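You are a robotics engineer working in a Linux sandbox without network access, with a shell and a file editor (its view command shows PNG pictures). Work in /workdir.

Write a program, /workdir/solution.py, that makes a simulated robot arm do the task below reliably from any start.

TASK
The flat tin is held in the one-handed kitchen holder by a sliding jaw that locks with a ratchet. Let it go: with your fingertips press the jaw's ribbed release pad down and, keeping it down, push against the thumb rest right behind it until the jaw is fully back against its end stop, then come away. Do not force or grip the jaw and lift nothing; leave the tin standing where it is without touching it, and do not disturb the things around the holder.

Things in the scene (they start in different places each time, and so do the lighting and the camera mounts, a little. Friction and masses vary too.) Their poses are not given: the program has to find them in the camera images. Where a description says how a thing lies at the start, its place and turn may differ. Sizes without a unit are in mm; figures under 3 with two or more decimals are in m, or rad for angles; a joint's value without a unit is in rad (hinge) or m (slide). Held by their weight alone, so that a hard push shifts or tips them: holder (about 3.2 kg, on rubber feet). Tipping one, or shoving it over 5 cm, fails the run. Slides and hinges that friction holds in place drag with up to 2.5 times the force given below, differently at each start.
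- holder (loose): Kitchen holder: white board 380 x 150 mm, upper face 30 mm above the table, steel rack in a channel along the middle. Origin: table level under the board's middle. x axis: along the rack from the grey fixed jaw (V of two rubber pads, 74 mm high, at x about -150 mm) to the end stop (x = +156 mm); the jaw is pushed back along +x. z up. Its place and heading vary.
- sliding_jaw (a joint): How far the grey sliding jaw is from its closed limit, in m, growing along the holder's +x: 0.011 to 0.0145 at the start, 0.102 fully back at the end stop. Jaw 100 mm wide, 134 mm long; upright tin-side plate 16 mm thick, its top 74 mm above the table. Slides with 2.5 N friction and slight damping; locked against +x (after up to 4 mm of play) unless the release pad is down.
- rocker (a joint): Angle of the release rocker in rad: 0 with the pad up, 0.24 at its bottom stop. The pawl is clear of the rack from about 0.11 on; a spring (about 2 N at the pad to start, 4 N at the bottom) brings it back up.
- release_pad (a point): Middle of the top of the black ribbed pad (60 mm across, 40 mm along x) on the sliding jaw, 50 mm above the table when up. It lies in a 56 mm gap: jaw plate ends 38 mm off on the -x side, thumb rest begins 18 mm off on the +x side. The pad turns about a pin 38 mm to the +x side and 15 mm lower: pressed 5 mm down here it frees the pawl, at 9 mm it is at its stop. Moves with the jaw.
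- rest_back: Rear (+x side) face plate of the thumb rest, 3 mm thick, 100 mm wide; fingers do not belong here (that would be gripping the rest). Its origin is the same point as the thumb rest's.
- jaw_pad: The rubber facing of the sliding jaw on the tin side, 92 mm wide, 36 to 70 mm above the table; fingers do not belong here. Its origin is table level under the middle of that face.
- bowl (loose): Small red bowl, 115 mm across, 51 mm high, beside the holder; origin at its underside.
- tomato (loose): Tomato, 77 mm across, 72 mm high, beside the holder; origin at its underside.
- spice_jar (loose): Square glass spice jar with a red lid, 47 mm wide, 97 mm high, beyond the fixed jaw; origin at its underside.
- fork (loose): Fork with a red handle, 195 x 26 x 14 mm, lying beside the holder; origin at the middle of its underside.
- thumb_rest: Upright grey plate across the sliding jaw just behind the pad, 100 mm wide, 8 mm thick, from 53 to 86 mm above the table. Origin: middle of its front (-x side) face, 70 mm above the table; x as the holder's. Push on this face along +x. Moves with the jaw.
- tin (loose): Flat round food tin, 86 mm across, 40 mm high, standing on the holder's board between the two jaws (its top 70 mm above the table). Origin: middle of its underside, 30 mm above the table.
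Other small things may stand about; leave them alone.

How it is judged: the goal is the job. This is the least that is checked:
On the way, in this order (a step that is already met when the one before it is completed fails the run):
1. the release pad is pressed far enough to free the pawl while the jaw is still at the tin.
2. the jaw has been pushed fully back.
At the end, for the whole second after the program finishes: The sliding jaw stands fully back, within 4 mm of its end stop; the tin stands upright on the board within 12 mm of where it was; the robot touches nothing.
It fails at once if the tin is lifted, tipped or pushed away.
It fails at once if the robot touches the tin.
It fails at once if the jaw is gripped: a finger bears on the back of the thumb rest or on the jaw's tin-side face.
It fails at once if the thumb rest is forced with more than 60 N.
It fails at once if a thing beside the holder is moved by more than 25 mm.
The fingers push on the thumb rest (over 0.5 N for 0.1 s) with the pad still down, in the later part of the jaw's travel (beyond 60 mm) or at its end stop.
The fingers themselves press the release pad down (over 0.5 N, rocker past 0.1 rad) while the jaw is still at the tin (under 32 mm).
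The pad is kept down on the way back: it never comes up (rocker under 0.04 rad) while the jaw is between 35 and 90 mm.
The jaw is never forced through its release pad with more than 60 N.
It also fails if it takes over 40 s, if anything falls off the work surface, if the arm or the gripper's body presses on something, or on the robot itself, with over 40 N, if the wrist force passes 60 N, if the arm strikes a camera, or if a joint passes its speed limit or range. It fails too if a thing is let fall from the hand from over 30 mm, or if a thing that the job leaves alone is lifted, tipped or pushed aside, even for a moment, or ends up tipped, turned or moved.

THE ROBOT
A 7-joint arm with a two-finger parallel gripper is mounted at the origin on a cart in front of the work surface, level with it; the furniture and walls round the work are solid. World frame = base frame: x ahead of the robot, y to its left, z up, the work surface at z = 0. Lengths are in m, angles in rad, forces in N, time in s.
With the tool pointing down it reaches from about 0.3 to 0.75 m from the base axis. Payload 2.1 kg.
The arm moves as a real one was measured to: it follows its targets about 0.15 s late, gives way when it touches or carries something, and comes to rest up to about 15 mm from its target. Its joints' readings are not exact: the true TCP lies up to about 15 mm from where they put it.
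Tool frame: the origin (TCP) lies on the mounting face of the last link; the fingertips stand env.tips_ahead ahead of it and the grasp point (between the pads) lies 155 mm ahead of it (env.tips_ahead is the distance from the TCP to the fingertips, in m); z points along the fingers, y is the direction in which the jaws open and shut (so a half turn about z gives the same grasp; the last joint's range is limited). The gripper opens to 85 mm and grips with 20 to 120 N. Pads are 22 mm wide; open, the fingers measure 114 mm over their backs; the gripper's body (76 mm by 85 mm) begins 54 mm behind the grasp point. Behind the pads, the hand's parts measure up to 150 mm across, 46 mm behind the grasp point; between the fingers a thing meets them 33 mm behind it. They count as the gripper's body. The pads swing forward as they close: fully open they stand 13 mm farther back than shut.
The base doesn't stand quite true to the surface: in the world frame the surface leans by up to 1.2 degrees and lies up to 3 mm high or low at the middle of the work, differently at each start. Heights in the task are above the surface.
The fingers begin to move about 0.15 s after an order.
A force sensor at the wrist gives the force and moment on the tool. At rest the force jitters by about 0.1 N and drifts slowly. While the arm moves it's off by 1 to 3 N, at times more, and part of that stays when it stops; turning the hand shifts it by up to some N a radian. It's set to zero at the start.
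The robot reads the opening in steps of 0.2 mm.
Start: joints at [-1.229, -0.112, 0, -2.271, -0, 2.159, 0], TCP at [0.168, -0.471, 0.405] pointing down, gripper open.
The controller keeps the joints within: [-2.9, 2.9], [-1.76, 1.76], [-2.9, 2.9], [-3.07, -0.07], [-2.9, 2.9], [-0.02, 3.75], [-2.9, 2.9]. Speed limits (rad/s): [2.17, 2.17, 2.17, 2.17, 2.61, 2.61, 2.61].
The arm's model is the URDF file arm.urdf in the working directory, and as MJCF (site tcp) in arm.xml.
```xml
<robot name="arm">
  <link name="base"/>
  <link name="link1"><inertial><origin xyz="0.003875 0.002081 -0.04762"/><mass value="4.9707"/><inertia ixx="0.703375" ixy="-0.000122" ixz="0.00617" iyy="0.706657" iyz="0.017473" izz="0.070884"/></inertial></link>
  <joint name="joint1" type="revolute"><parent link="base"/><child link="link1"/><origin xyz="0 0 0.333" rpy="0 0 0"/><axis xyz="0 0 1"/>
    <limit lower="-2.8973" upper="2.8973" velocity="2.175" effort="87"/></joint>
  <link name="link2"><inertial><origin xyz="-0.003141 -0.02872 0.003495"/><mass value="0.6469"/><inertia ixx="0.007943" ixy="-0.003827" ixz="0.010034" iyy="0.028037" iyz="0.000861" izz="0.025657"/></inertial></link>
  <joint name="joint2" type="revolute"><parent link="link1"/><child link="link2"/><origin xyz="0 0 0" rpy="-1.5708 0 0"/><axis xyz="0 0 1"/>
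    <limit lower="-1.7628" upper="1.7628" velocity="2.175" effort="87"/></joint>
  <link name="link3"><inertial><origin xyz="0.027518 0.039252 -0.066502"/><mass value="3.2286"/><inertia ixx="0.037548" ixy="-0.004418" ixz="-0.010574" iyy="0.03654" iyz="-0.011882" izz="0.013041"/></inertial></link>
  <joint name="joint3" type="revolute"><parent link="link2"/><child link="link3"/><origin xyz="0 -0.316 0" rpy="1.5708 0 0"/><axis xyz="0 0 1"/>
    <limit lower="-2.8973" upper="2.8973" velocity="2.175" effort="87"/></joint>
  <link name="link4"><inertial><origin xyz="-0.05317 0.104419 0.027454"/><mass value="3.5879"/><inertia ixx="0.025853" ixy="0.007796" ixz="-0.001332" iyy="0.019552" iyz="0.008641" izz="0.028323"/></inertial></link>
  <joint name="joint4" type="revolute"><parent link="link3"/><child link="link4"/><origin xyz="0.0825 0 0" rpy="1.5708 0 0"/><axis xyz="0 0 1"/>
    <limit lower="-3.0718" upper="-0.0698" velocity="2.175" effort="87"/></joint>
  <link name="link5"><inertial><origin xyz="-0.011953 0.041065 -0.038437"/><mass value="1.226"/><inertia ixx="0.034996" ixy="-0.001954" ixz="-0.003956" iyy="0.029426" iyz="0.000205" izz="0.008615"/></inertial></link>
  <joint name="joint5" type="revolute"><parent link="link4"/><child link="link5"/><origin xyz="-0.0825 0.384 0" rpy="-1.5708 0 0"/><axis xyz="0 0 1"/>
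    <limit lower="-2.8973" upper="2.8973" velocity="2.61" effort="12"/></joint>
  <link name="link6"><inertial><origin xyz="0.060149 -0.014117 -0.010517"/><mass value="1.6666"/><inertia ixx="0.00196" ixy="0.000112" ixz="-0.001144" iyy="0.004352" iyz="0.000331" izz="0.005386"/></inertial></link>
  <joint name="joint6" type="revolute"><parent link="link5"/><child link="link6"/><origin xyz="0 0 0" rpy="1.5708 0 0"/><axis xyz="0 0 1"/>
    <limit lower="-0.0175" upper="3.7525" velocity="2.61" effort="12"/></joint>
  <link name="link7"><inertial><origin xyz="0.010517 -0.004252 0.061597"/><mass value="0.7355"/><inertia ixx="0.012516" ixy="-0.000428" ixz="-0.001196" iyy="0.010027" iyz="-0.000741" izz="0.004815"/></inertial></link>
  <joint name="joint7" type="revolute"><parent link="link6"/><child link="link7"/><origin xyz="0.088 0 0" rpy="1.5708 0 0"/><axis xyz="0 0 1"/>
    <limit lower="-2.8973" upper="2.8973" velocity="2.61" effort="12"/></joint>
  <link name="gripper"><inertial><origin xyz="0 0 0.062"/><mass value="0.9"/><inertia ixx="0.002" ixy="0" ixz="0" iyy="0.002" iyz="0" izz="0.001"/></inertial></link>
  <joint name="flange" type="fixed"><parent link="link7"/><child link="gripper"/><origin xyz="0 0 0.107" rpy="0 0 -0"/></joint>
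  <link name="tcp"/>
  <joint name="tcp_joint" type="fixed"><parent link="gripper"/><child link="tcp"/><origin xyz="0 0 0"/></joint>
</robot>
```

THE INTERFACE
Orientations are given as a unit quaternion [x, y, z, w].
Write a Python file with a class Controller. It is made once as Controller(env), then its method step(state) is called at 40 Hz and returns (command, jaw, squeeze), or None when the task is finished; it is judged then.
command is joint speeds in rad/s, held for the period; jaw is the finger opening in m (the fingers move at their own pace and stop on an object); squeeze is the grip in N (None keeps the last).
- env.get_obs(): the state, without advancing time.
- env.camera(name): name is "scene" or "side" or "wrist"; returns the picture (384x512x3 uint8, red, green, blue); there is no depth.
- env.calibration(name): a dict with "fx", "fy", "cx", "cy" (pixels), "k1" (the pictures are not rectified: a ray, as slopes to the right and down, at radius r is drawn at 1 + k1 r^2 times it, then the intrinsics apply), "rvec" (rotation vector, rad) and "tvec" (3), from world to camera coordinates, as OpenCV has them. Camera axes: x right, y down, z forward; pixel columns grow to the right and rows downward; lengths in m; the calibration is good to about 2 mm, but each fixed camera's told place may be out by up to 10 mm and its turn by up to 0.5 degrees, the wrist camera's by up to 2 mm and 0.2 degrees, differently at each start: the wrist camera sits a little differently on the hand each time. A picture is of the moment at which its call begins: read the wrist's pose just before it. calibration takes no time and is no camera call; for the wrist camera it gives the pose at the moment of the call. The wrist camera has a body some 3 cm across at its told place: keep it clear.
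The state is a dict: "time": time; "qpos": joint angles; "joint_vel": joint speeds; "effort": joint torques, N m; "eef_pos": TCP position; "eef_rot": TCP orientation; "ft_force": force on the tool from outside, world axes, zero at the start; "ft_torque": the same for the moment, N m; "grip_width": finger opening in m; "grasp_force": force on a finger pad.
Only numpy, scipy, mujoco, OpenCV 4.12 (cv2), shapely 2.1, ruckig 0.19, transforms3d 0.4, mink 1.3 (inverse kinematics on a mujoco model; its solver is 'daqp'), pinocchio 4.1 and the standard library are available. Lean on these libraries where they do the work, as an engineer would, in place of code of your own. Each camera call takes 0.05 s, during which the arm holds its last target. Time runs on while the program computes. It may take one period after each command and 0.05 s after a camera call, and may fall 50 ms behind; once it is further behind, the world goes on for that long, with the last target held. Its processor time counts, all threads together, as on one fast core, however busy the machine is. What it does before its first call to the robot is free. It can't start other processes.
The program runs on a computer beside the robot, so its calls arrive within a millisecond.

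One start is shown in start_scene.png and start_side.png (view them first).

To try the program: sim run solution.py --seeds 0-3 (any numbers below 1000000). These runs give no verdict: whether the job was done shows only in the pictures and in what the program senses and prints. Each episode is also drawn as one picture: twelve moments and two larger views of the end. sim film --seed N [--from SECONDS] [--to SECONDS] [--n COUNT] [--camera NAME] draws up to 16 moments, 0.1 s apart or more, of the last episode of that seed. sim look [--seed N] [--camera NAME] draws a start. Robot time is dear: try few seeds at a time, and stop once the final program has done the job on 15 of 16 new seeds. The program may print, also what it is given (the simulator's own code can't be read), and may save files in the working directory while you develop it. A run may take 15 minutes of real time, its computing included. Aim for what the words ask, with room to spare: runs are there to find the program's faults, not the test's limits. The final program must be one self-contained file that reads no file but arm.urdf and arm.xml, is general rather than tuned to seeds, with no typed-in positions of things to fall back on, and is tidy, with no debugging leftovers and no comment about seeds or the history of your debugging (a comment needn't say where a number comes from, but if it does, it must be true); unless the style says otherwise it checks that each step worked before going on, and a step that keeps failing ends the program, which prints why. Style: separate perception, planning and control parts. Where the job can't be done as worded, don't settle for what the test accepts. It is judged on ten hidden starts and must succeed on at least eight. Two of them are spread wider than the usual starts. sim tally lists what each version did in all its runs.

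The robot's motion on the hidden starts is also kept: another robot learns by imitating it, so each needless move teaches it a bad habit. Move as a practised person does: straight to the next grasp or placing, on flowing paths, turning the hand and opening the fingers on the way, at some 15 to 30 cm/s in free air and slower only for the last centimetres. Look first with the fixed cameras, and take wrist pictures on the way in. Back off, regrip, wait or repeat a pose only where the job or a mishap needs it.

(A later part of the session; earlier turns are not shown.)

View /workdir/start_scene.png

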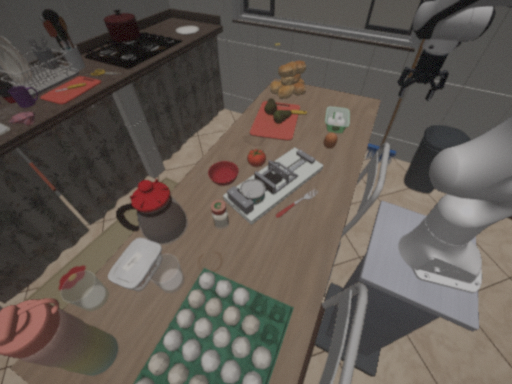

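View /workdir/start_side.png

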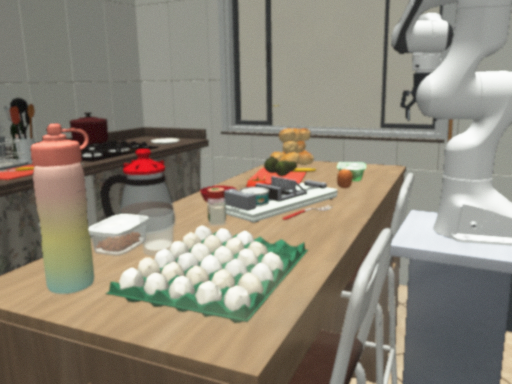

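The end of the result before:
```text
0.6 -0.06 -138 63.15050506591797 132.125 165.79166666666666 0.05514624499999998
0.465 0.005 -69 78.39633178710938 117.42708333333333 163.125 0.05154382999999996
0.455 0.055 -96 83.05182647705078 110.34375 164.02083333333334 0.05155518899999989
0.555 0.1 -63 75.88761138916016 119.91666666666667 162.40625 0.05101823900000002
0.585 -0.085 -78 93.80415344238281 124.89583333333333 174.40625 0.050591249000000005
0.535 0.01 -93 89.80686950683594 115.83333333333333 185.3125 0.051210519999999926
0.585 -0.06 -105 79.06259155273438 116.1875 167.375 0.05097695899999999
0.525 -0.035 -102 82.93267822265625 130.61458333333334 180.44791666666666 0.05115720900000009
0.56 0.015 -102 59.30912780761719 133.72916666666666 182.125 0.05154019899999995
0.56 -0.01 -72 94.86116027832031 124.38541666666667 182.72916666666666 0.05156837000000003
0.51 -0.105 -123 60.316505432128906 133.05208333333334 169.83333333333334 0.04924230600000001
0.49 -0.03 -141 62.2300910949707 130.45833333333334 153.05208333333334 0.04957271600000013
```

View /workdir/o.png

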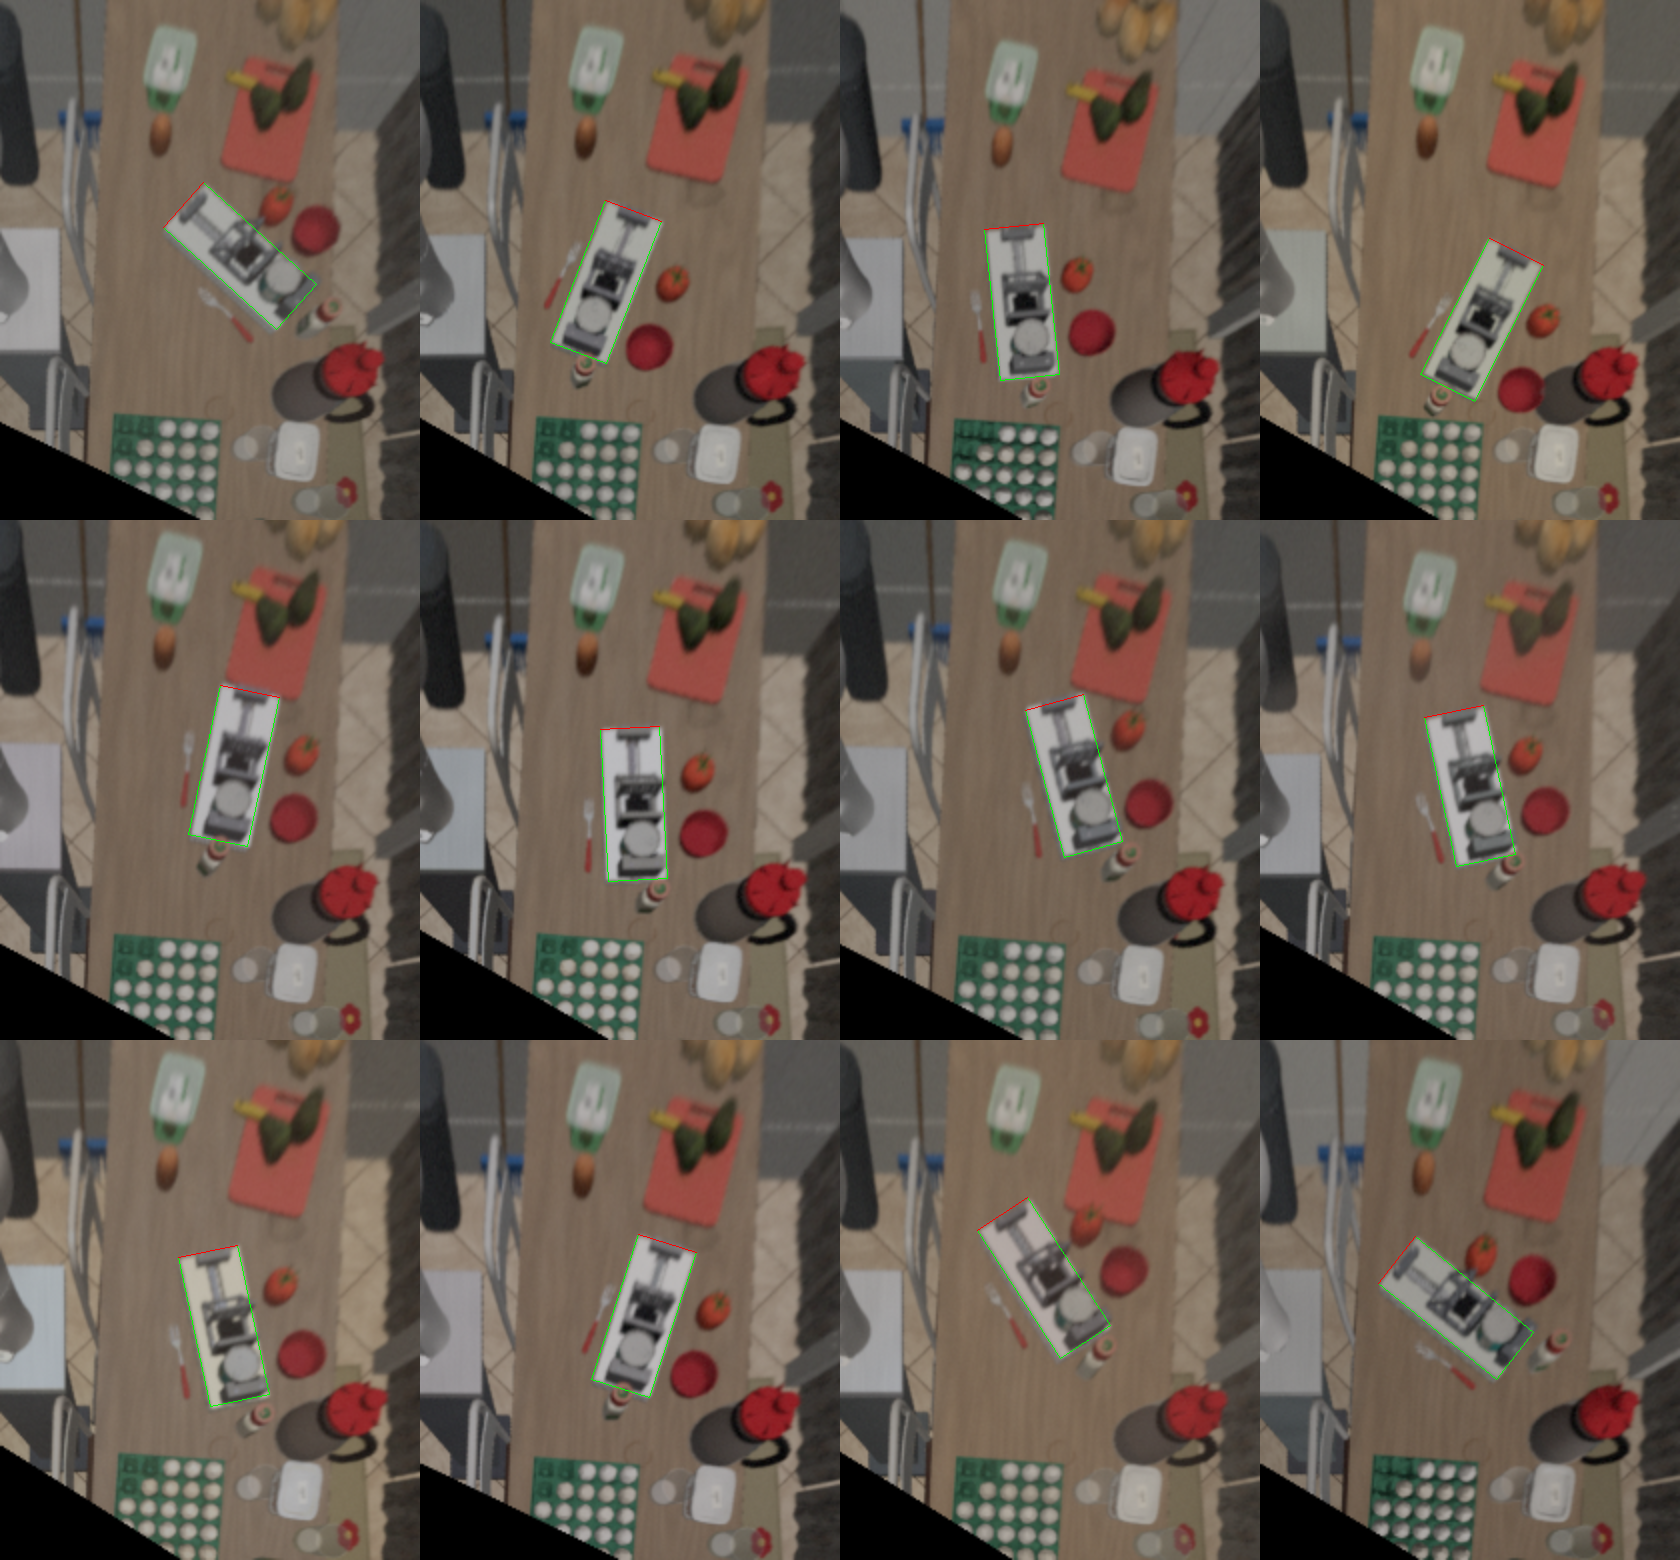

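```bash
cd /workdir; cat per.py > fly.py; cat >> fly.py <<'E'
import mujoco,pickle,time
def mj(t): t=np.clip(t,0,1); return t**3*(10-15*t+6*t*t)
def Rd(y): return Rotation.from_euler('xz',[np.pi,y])
class Controller:
    def __init__(s,env):
        s.env=env; s.m=mujoco.MjModel.from_xml_path('arm.xml'); s.d=mujoco.MjData(s.m); s.g=s.run(); s.log=[]; s.pics=[]
    def fk(s,q):
        s.d.qpos[:]=q; mujoco.mj_kinematics(s.m,s.d); mujoco.mj_comPos(s.m,s.d)
        R=s.d.site_xmat[0].reshape(3,3).copy(); p=s.d.site_xpos[0]+R[:,2]*0.1734
        J=np.zeros((6,7)); mujoco.mj_jac(s.m,s.d,J[:3],J[3:],p,s.m.site_bodyid[0]); return p,R,J
    def go(s,p,yaw):
        q=s.q.copy()
        for i in range(3):
            p0,R,J=s.fk(q); e=np.r_[p-p0,(Rd(yaw)*Rotation.from_matrix(R).inv()).as_rotvec()]
            J[:,2]=0
            q+=np.linalg.lstsq(J,e,rcond=None)[0]
        v=(q-s.q)*40; s.q=q
        s.log.append(dict(s.st,ref=p,qt=q,tip=s.fk(s.st['qpos'])[0]))
        return v,0.0,40
    def snap(s):
        st=s.env.get_obs(); s.pics.append((s.env.calibration('wrist'),s.env.camera('wrist'),st))
    def run(s):
        sc=(s.env.calibration('scene'),s.env.camera('scene'))
        x,y,a=coarse(View(*sc))
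        s.q=s.st['qpos'].copy(); p0,R,_=s.fk(s.q); y0=np.arctan2(R[1,0],R[0,0])
        ex=np.array([np.cos(a),np.sin(a),0])
        p1=np.array([x,y,0.2])-0.015*ex
        for i in range(160):
            if i in (70,85,100,159): s.snap()
            k=mj(i/120); yield s.go(p0+(p1-p0)*k,y0+(a-y0)*k)
        p2=p1-[0,0,0.08]
        for i in range(80):
            if i in (20,79): s.snap()
            yield s.go(p1+(p2-p1)*mj(i/40),a)
        p3=p2+ex*0.1
        for i in range(100):
            if i in (99,): s.snap()
            yield s.go(p2+(p3-p2)*mj(i/60),a)
        pickle.dump(dict(log=s.log,pics=s.pics,scene=sc,pose=(x,y,a)),open('data/fly_%d.pkl'%time.time_ns(),'wb'))
    def step(s,st):
        s.st=st; return next(s.g,None)
E
sim run fly.py --seeds 0-2; cat > t2.py <<'E'
import pickle,glob,cv2,numpy as np
np.set_printoptions(precision=1,suppress=True,linewidth=200)
ds=[pickle.load(open(f,'rb')) for f in sorted(glob.glob('data/fly*'))]
rows=[]
for d in ds[:2]:
    ims=[p[1][:,:,::-1] for p in d['pics']]+[d['scene'][1][:,:,::-1]]
    rows+=[np.hstack(ims[:4]),np.hstack(ims[4:])]
cv2.imwrite('o.png',np.vstack(rows))
for d in ds[:2]:
  print(d['pose'])
  for l in d['log'][::8]: print('%.2f'%l['time'],l['ref']*1e3,(l['tip']-l['ref'])*1e3,(l['qpos']-l['qt'])*1e3,l['ft_force'])
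E
python t2.py
```

View /workdir/o.png

```text
seed 0: ran (10.2 s)
  peaks (forces smoothed over 0.04 s; joint_speed as a share of its limit): {'wrist_N': 2.39, 'joint_speed': 0.59}
seed 1: ran (10.2 s)
  peaks (forces smoothed over 0.04 s; joint_speed as a share of its limit): {'wrist_N': 2.8, 'joint_speed': 0.5}
seed 2: ran (10.2 s)
  peaks (forces smoothed over 0.04 s; joint_speed as a share of its limit): {'wrist_N': 2.56, 'joint_speed': 0.5}
seed 0 drawn, picture: /workdir/pics/film_15_0.png
seed 1 drawn, picture: /workdir/pics/film_15_1.png
seed 2 drawn, picture: /workdir/pics/film_15_2.png
3 run
(np.float64(0.6), np.float64(-0.05999999999999939), np.float64(-2.4085543677521746))
0.00 [ 167.6 -471.   230.5] [0. 0. 0.] [-0.   1.1 -0.   1.6  0.  -2.1 -0. ] [0. 0. 0.]
0.25 [ 168.8 -469.9  230.4] [-1.2 -1.1  0.1] [-3.   3.  -0.   3.9 -0.  -2.5 -6.2] [-0.1 -0.1 -0. ]
0.45 [ 176.1 -462.9  229.9] [-8.4 -8.   0.5] [-21.3  14.   -0.   17.6   0.   -5.2 -44.4] [-0.2 -0.3  0.4]
0.65 [ 193.3 -446.6  228.7] [-17.7 -18.8  -0.8] [ -48.7   38.     1.1   41.8    0.   -11.1 -110.2] [-1.   0.5  0.2]
0.85 [ 221.6 -419.7  226.8] [-24.4 -28.9  -2.2] [ -77.2   59.6    5.7   62.9    0.   -19.1 -169.6] [-0.2 -1.9  0.2]
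1.05 [ 260.7 -382.7  224.1] [-32.2 -36.1  -0.8] [-108.5   58.6   10.4   65.3   -0.   -28.2 -229.4] [-0.1 -0.4  0.7]
1.25 [ 308.4 -337.4  220.8] [-39.4 -39.9   0.8] [-135.5   38.    15.3   48.3    0.   -37.8 -279.5] [ 0.  -0.4  0.1]
1.45 [ 361.7 -286.7  217.2] [-44.4 -41.8   2.1] [-150.3    2.4   19.1   14.7    0.   -39.2 -310. ] [ 1.1 -2.6 -0. ]
1.65 [ 417.  -234.3  213.4] [-48.6 -40.1   4.6] [-148.   -50.4   21.2  -37.2    0.   -29.8 -313.8] [ 2.5 -0.2  2.2]
1.90 [ 470.3 -183.6  209.7] [-39.9 -22.4   4.9] [ -95.1  -87.    22.1  -84.5    0.    -2.8 -221. ] [ 4.8 -0.1  0.3]
2.10 [ 518.1 -138.3  206.4] [-49.9 -33.8   4.8] [-112.8 -112.6   22.1 -121.6    0.     8.6 -250.1] [ 1.9 -3.   1. ]
2.35 [ 557.1 -101.3  203.7] [-31.1 -15.8   3.8] [ -61.4  -88.2   22.1 -105.2    0.    26.4 -156.7] [ 5.4  0.3 -0.1]
2.55 [585.5 -74.4 201.8] [-29.4 -20.2   1.1] [ -64.4  -85.5   21.9 -115.8   -0.    45.6 -149.3] [ 3.1 -3.6 -0.2]
2.80 [602.6 -58.1 200.6] [-12.3  -5.7  -0.2] [-33.8 -51.4  21.9 -78.8   0.   54.  -80. ] [ 5.2 -2.1 -1.1]
3.00 [610.  -51.1 200.1] [-7.6 -4.9 -1.4] [-29.  -35.2  19.4 -59.5   0.   47.5 -56.8] [ 3.4 -4.9  0.3]
3.20 [611.1 -50.  200. ] [-1.9  0.3 -1.5] [-19.  -18.5  18.7 -35.6   0.   38.  -29.6] [ 3.8 -3.7 -0. ]
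3.40 [611.1 -50.  200. ] [-0.8 -0.  -1.9] [-17.2 -13.3  16.6 -28.9   0.   34.3 -23.6] [ 3.7 -3.9  0. ]
3.60 [611.1 -50.  200. ] [-0.9 -0.5 -1.7] [-17.1 -13.3  15.8 -28.4   0.   33.4 -23.3] [ 3.5 -3.5 -0.1]
3.80 [611.1 -50.  200. ] [-0.9 -0.5 -1.8] [-17.1 -13.4  15.8 -28.4   0.   33.3 -23.1] [ 3.7 -3.6 -0.1]
4.00 [611.1 -50.  200. ] [-0.9 -0.5 -1.7] [-17.1 -13.4  15.9 -28.4   0.   33.3 -23.1] [ 3.5 -3.5 -0.1]
4.25 [611.1 -50.  200. ] [-0.9 -0.5 -1.8] [-17.1 -13.3  15.8 -28.4   0.   33.3 -23.1] [ 3.7 -3.5 -0. ]
4.45 [611.1 -50.  195.4] [-0.9 -0.4  2.9] [-17.1 -18.5  15.9 -23.1   0.   22.9 -23.1] [ 3.7 -3.5 -0. ]
4.65 [611.1 -50.  174.6] [-1.8 -0.4 19.5] [-17.1 -36.3  15.9  -1.5   0.  -23.4 -23. ] [ 4.2 -3.7  0.5]
4.90 [611.1 -50.  145.4] [-6.3  0.1 20.9] [-17.1 -30.8  15.8  18.8   0.  -72.1 -22.9] [ 4.4 -4.3 -0.2]
5.10 [611.1 -50.  124.6] [-5.7  0.2 17. ] [-17.1 -24.   15.8  19.1   0.  -69.4 -22.9] [ 2.8 -3.5 -1.4]
5.30 [611.1 -50.  120. ] [-5.4  0.2  1.1] [-17.1   0.4  15.8  10.2   0.  -36.5 -22.9] [ 4.2 -4.  -1.5]
5.50 [611.1 -50.  120. ] [-4.2  0.1 -2.1] [-17.1   6.7  15.8  10.1   0.  -27.2 -22.9] [ 3.6 -3.8 -0.6]
5.70 [611.1 -50.  120. ] [-4.   0.2 -2. ] [-17.1   6.7  15.9  10.2   0.  -26.6 -22.9] [ 3.7 -3.6 -0.1]
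5.90 [611.1 -50.  120. ] [-4.   0.1 -2. ] [-17.1   6.7  15.9  10.1  -0.  -26.5 -22.9] [ 3.8 -3.6 -0.2]
6.10 [611.1 -50.  120. ] [-4.   0.1 -2. ] [-17.1   6.7  15.8  10.1   0.  -26.5 -22.9] [ 3.8 -3.5 -0.1]
6.35 [611.1 -50.  120. ] [-4.   0.1 -2. ] [-17.1   6.7  15.8  10.1   0.  -26.5 -22.9] [ 3.8 -3.6 -0.1]
6.55 [609.7 -51.2 120. ] [-2.6  1.4 -2. ] [-14.8  10.1  15.9  15.6   0.  -28.4 -20.6] [ 3.8 -3.7 -0.2]
6.75 [602.1 -58.1 120. ] [ 4.9  6.7 -2. ] [ -2.4  28.4  13.3  43.8   0.  -38.4  -8.2] [ 4.1 -3.4  0.1]
6.95 [587.6 -71.2 120. ] [14.  12.3 -4.6] [ 20.9  57.4   1.9  81.8   0.  -53.1  16.2] [ 4.1 -3.3  0.1]
7.15 [569.4 -87.6 120. ] [18.2 14.6 -5.6] [ 32.6  69.6  -3.3  96.8   0.  -59.7  42.8] [ 4.7 -2.6  0.9]
7.35 [ 552.4 -102.8  120. ] [16.1 11.9 -4.7] [ 30.1  62.9  -4.3  87.6   0.  -58.4  44.8] [ 4.7 -4.1  0.6]
7.55 [ 541.1 -113.   120. ] [ 9.9  7.5 -4.2] [ 21.3  46.9  -4.4  64.2   0.  -50.2  36.6] [ 4.4 -3.8 -0.5]
7.75 [ 537.  -116.7  120. ] [ 2.7  2.7 -3.6] [ 10.4  29.   -4.4  38.9   0.  -40.5  24.9] [ 3.  -3.9 -0.1]
7.95 [ 536.8 -116.9  120. ] [-0.8  0.9 -3.1] [  6.   18.8  -4.4  25.    0.  -34.4  19.3] [ 3.8 -3.7 -0.2]
8.15 [ 536.8 -116.9  120. ] [-0.9  0.9 -3.1] [  6.   18.1  -4.4  23.8   0.  -32.9  19.1] [ 3.9 -3.6 -0.2]
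8.35 [ 536.8 -116.9  120. ] [-0.9  0.9 -3. ] [  6.   18.   -4.4  23.8   0.  -32.8  19.1] [ 3.8 -4.   0. ]
8.55 [ 536.8 -116.9  120. ] [-0.9  0.9 -3.1] [  6.   18.1  -4.4  23.8   0.  -32.8  19.1] [ 3.9 -3.7 -0.3]
8.75 [ 536.8 -116.9  120. ] [-0.9  0.9 -3. ] [  6.   18.1  -4.4  23.7  -0.  -32.8  19.1] [ 3.9 -3.9 -0.3]
(np.float64(0.455), np.float64(0.055000000000000715), np.float64(-1.6755160819145563))
0.00 [ 167.6 -471.   230.5] [0. 0. 0.] [ 0.   1.1 -0.   1.6 -0.  -2.   0. ] [0. 0. 0.]
0.25 [ 168.4 -469.6  230.4] [-0.8 -1.5  0.1] [-2.5  4.2 -0.   5.3  0.  -2.6 -3.6] [ 0.  -0.2  0.1]
0.45 [ 173.2 -460.6  229.9] [ -5.6 -10.1   0.3] [-17.6  23.4   0.   27.6   0.   -6.3 -26.3] [-0.  -0.3 -0. ]
0.65 [ 184.3 -439.7  228.7] [-11.8 -24.4  -2.2] [-41.6  64.3   0.7  67.2  -0.  -13.5 -73.5] [-1.1  0.1  0.1]
0.85 [ 202.8 -405.1  226.8] [-15.5 -37.4  -2.9] [ -68.   100.3    4.5  102.3   -0.   -21.6 -113.8] [-0.1 -0.9  0.2]
1.05 [ 228.2 -357.5  224.1] [-19.9 -47.6  -1.5] [-101.5  118.8    8.9  118.9   -0.   -26.4 -157.3] [-0.3 -1.4  0.5]
1.25 [ 259.3 -299.3  220.8] [-23.9 -54.8  -0.5] [-139.6  119.9   14.2  114.6    0.   -26.  -202.8] [-0.6 -1.5 -0.9]
1.45 [ 294.1 -234.3  217.2] [-26.8 -58.6   0.4] [-174.7   95.3   20.    88.5    0.   -25.1 -242. ] [ 0.1  0.1 -2.2]
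1.65 [ 330.1 -166.9  213.4] [-29.4 -58.2   1.7] [-192.9   42.1   24.2   45.4   -0.   -32.4 -261.4] [-0.5 -0.1 -0.3]
1.90 [ 364.8 -101.8  209.7] [-23.5 -37.6   3.2] [-134.1  -21.4   25.3   -2.9   -0.   -40.3 -187.9] [0.3 1.  2.3]
2.10 [395.9 -43.6 206.4] [-33.4 -49.1   5. ] [-159.3  -83.2   25.3  -53.9   -0.   -37.  -215.4] [ 0.  -1.3 -0.8]
2.35 [421.4   4.  203.7] [-25.4 -26.3   4.7] [ -85.8  -91.8   25.3  -71.2   -0.   -15.3 -126.7] [0.9 3.7 0.7]
2.55 [439.8  38.6 201.8] [-24.9 -30.1   3.3] [ -88.3  -88.2   25.1  -76.1    0.   -11.4 -121.9] [-1.3 -1.5  0.8]
2.80 [451.   59.5 200.6] [-15.3 -11.8   1.6] [-44.5 -49.6  25.1 -45.3   0.   -8.5 -62.4] [-0.6  0.7 -1.3]
3.00 [455.8  68.5 200.1] [-11.4  -9.3   0.1] [-36.2 -31.9  21.4 -31.3  -0.   -8.8 -47.4] [ 0.1 -0.8  0.2]
3.20 [456.6  69.9 200. ] [-7.3 -2.4 -0.3] [-21.7 -15.9  20.5 -15.7   0.   -8.9 -26.4] [-0.4 -0.3  0.3]
3.40 [456.6  69.9 200. ] [-6.3 -2.3 -0.8] [-19.6 -11.5  18.  -12.2   0.   -8.9 -23.2] [-0.3 -0.6  0.1]
3.60 [456.6  69.9 200. ] [-6.2 -2.7 -0.8] [-19.5 -11.5  17.1 -12.1  -0.   -8.9 -23.2] [-0.3 -0.5  0.2]
3.80 [456.6  69.9 200. ] [-6.2 -2.6 -0.8] [-19.5 -11.5  17.1 -12.1  -0.   -8.9 -23.1] [-0.2 -0.5  0.2]
4.00 [456.6  69.9 200. ] [-6.2 -2.6 -0.8] [-19.5 -11.5  17.1 -12.1  -0.   -8.9 -23.2] [-0.2 -0.5  0.2]
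4.25 [456.6  69.9 200. ] [-6.2 -2.6 -0.8] [-19.5 -11.5  17.1 -12.1  -0.   -8.9 -23.2] [-0.3 -0.6 -0. ]
4.45 [456.6  69.9 195.4] [-6.2 -2.6  3.9] [-19.5 -18.6  17.1  -6.4   0.  -21.6 -23.2] [-0.2 -0.6  0.2]
4.65 [456.6  69.9 174.6] [-6.4 -2.6 21.3] [-19.5 -45.   17.1  16.9  -0.  -76.1 -23.2] [-0.2 -0.8  1.5]
4.90 [456.6  69.9 145.4] [-6.4 -2.5 22.1] [-19.5 -46.5  17.1  20.    0.  -88.6 -23.2] [-0.5 -0.8 -0.6]
5.10 [456.6  69.9 124.6] [-5.8 -2.3 18.6] [-19.5 -41.3  17.1  16.3   0.  -80.8 -23.2] [ 0.7 -1.2 -1.1]
5.30 [456.6  69.9 120. ] [-5.5 -2.1  2.7] [-19.5  -7.4  17.1   6.4   0.  -38.2 -23.1] [-0.6 -0.2 -1.5]
5.50 [456.6  69.9 120. ] [-4.3 -1.9 -1.6] [-19.5   4.1  17.1   6.3   0.  -24.8 -23.1] [-0.6 -0.4  0. ]
5.70 [456.6  69.9 120. ] [-4.  -1.8 -1.5] [-19.5   4.2  17.1   6.3   0.  -24.  -23.1] [-0.4 -0.4  0.3]
5.90 [456.6  69.9 120. ] [-4.  -1.8 -1.5] [-19.5   4.1  17.1   6.3  -0.  -23.9 -23.1] [-0.4 -0.3  0.1]
6.10 [456.6  69.9 120. ] [-4.  -1.8 -1.5] [-19.5   4.2  17.1   6.3   0.  -24.  -23.1] [-0.4 -0.4  0.2]
6.35 [456.6  69.9 120. ] [-4.  -1.8 -1.5] [-19.5   4.2  17.1   6.3   0.  -23.9 -23.1] [-0.4 -0.3  0.2]
6.55 [456.4  68.  120. ] [-3.8  0.1 -1.5] [-15.4   5.4  17.1   7.9   0.  -24.2 -19.1] [-0.3 -0.4  0.1]
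6.75 [455.3  57.8 120. ] [-2.5  8.6 -1.5] [  6.2  11.9  13.3  15.9   0.  -25.8   2.6] [ 0.2  0.2 -0. ]
6.95 [453.2  38.3 120. ] [ 0.2 19.3 -1.8] [ 40.8  22.8   1.2  28.3   0.  -28.2  44.3] [0.  0.3 0.3]
7.15 [450.7  14.  120. ] [ 1.6 22.6 -3.7] [ 52.9  31.4  -3.3  34.    0.  -30.5  66.2] [ 1.1 -0.2  0.7]
7.35 [448.3  -8.7 120. ] [ 1.5 19.3 -3.6] [ 47.9  28.6  -5.1  31.    0.  -31.7  62.6] [-1.4 -0.2 -0.2]
7.55 [446.7 -23.8 120. ] [ 0.3 12.5 -2.9] [ 33.   22.1  -5.2  24.9   0.  -31.   47.6] [ 0.3 -0.8  0.3]
7.75 [446.1 -29.3 120. ] [-0.7  4.5 -2.8] [ 15.1  19.   -5.2  21.4   0.  -29.7  28.8] [-0.4 -0.8 -0.6]
7.95 [446.1 -29.5 120. ] [-1.1  1.2 -2.8] [  7.6  18.6  -5.3  20.6  -0.  -29.1  19.9] [-0.4 -0.6  0.1]
8.15 [446.1 -29.5 120. ] [-1.1  1.2 -2.8] [  7.7  18.6  -5.2  20.6   0.  -29.   19.6] [-0.1 -0.5  0. ]
8.35 [446.1 -29.5 120. ] [-1.1  1.2 -2.8] [  7.7  18.6  -5.2  20.6   0.  -28.9  19.5] [-0.2 -0.4  0.1]
8.55 [446.1 -29.5 120. ] [-1.1  1.2 -2.8] [  7.7  18.6  -5.3  20.6   0.  -29.   19.6] [-0.3 -0.4 -0.1]
8.75 [446.1 -29.5 120. ] [-1.1  1.2 -2.8] [  7.7  18.6  -5.3  20.6   0.  -29.   19.6] [-0.4 -0.4 -0.1]
```

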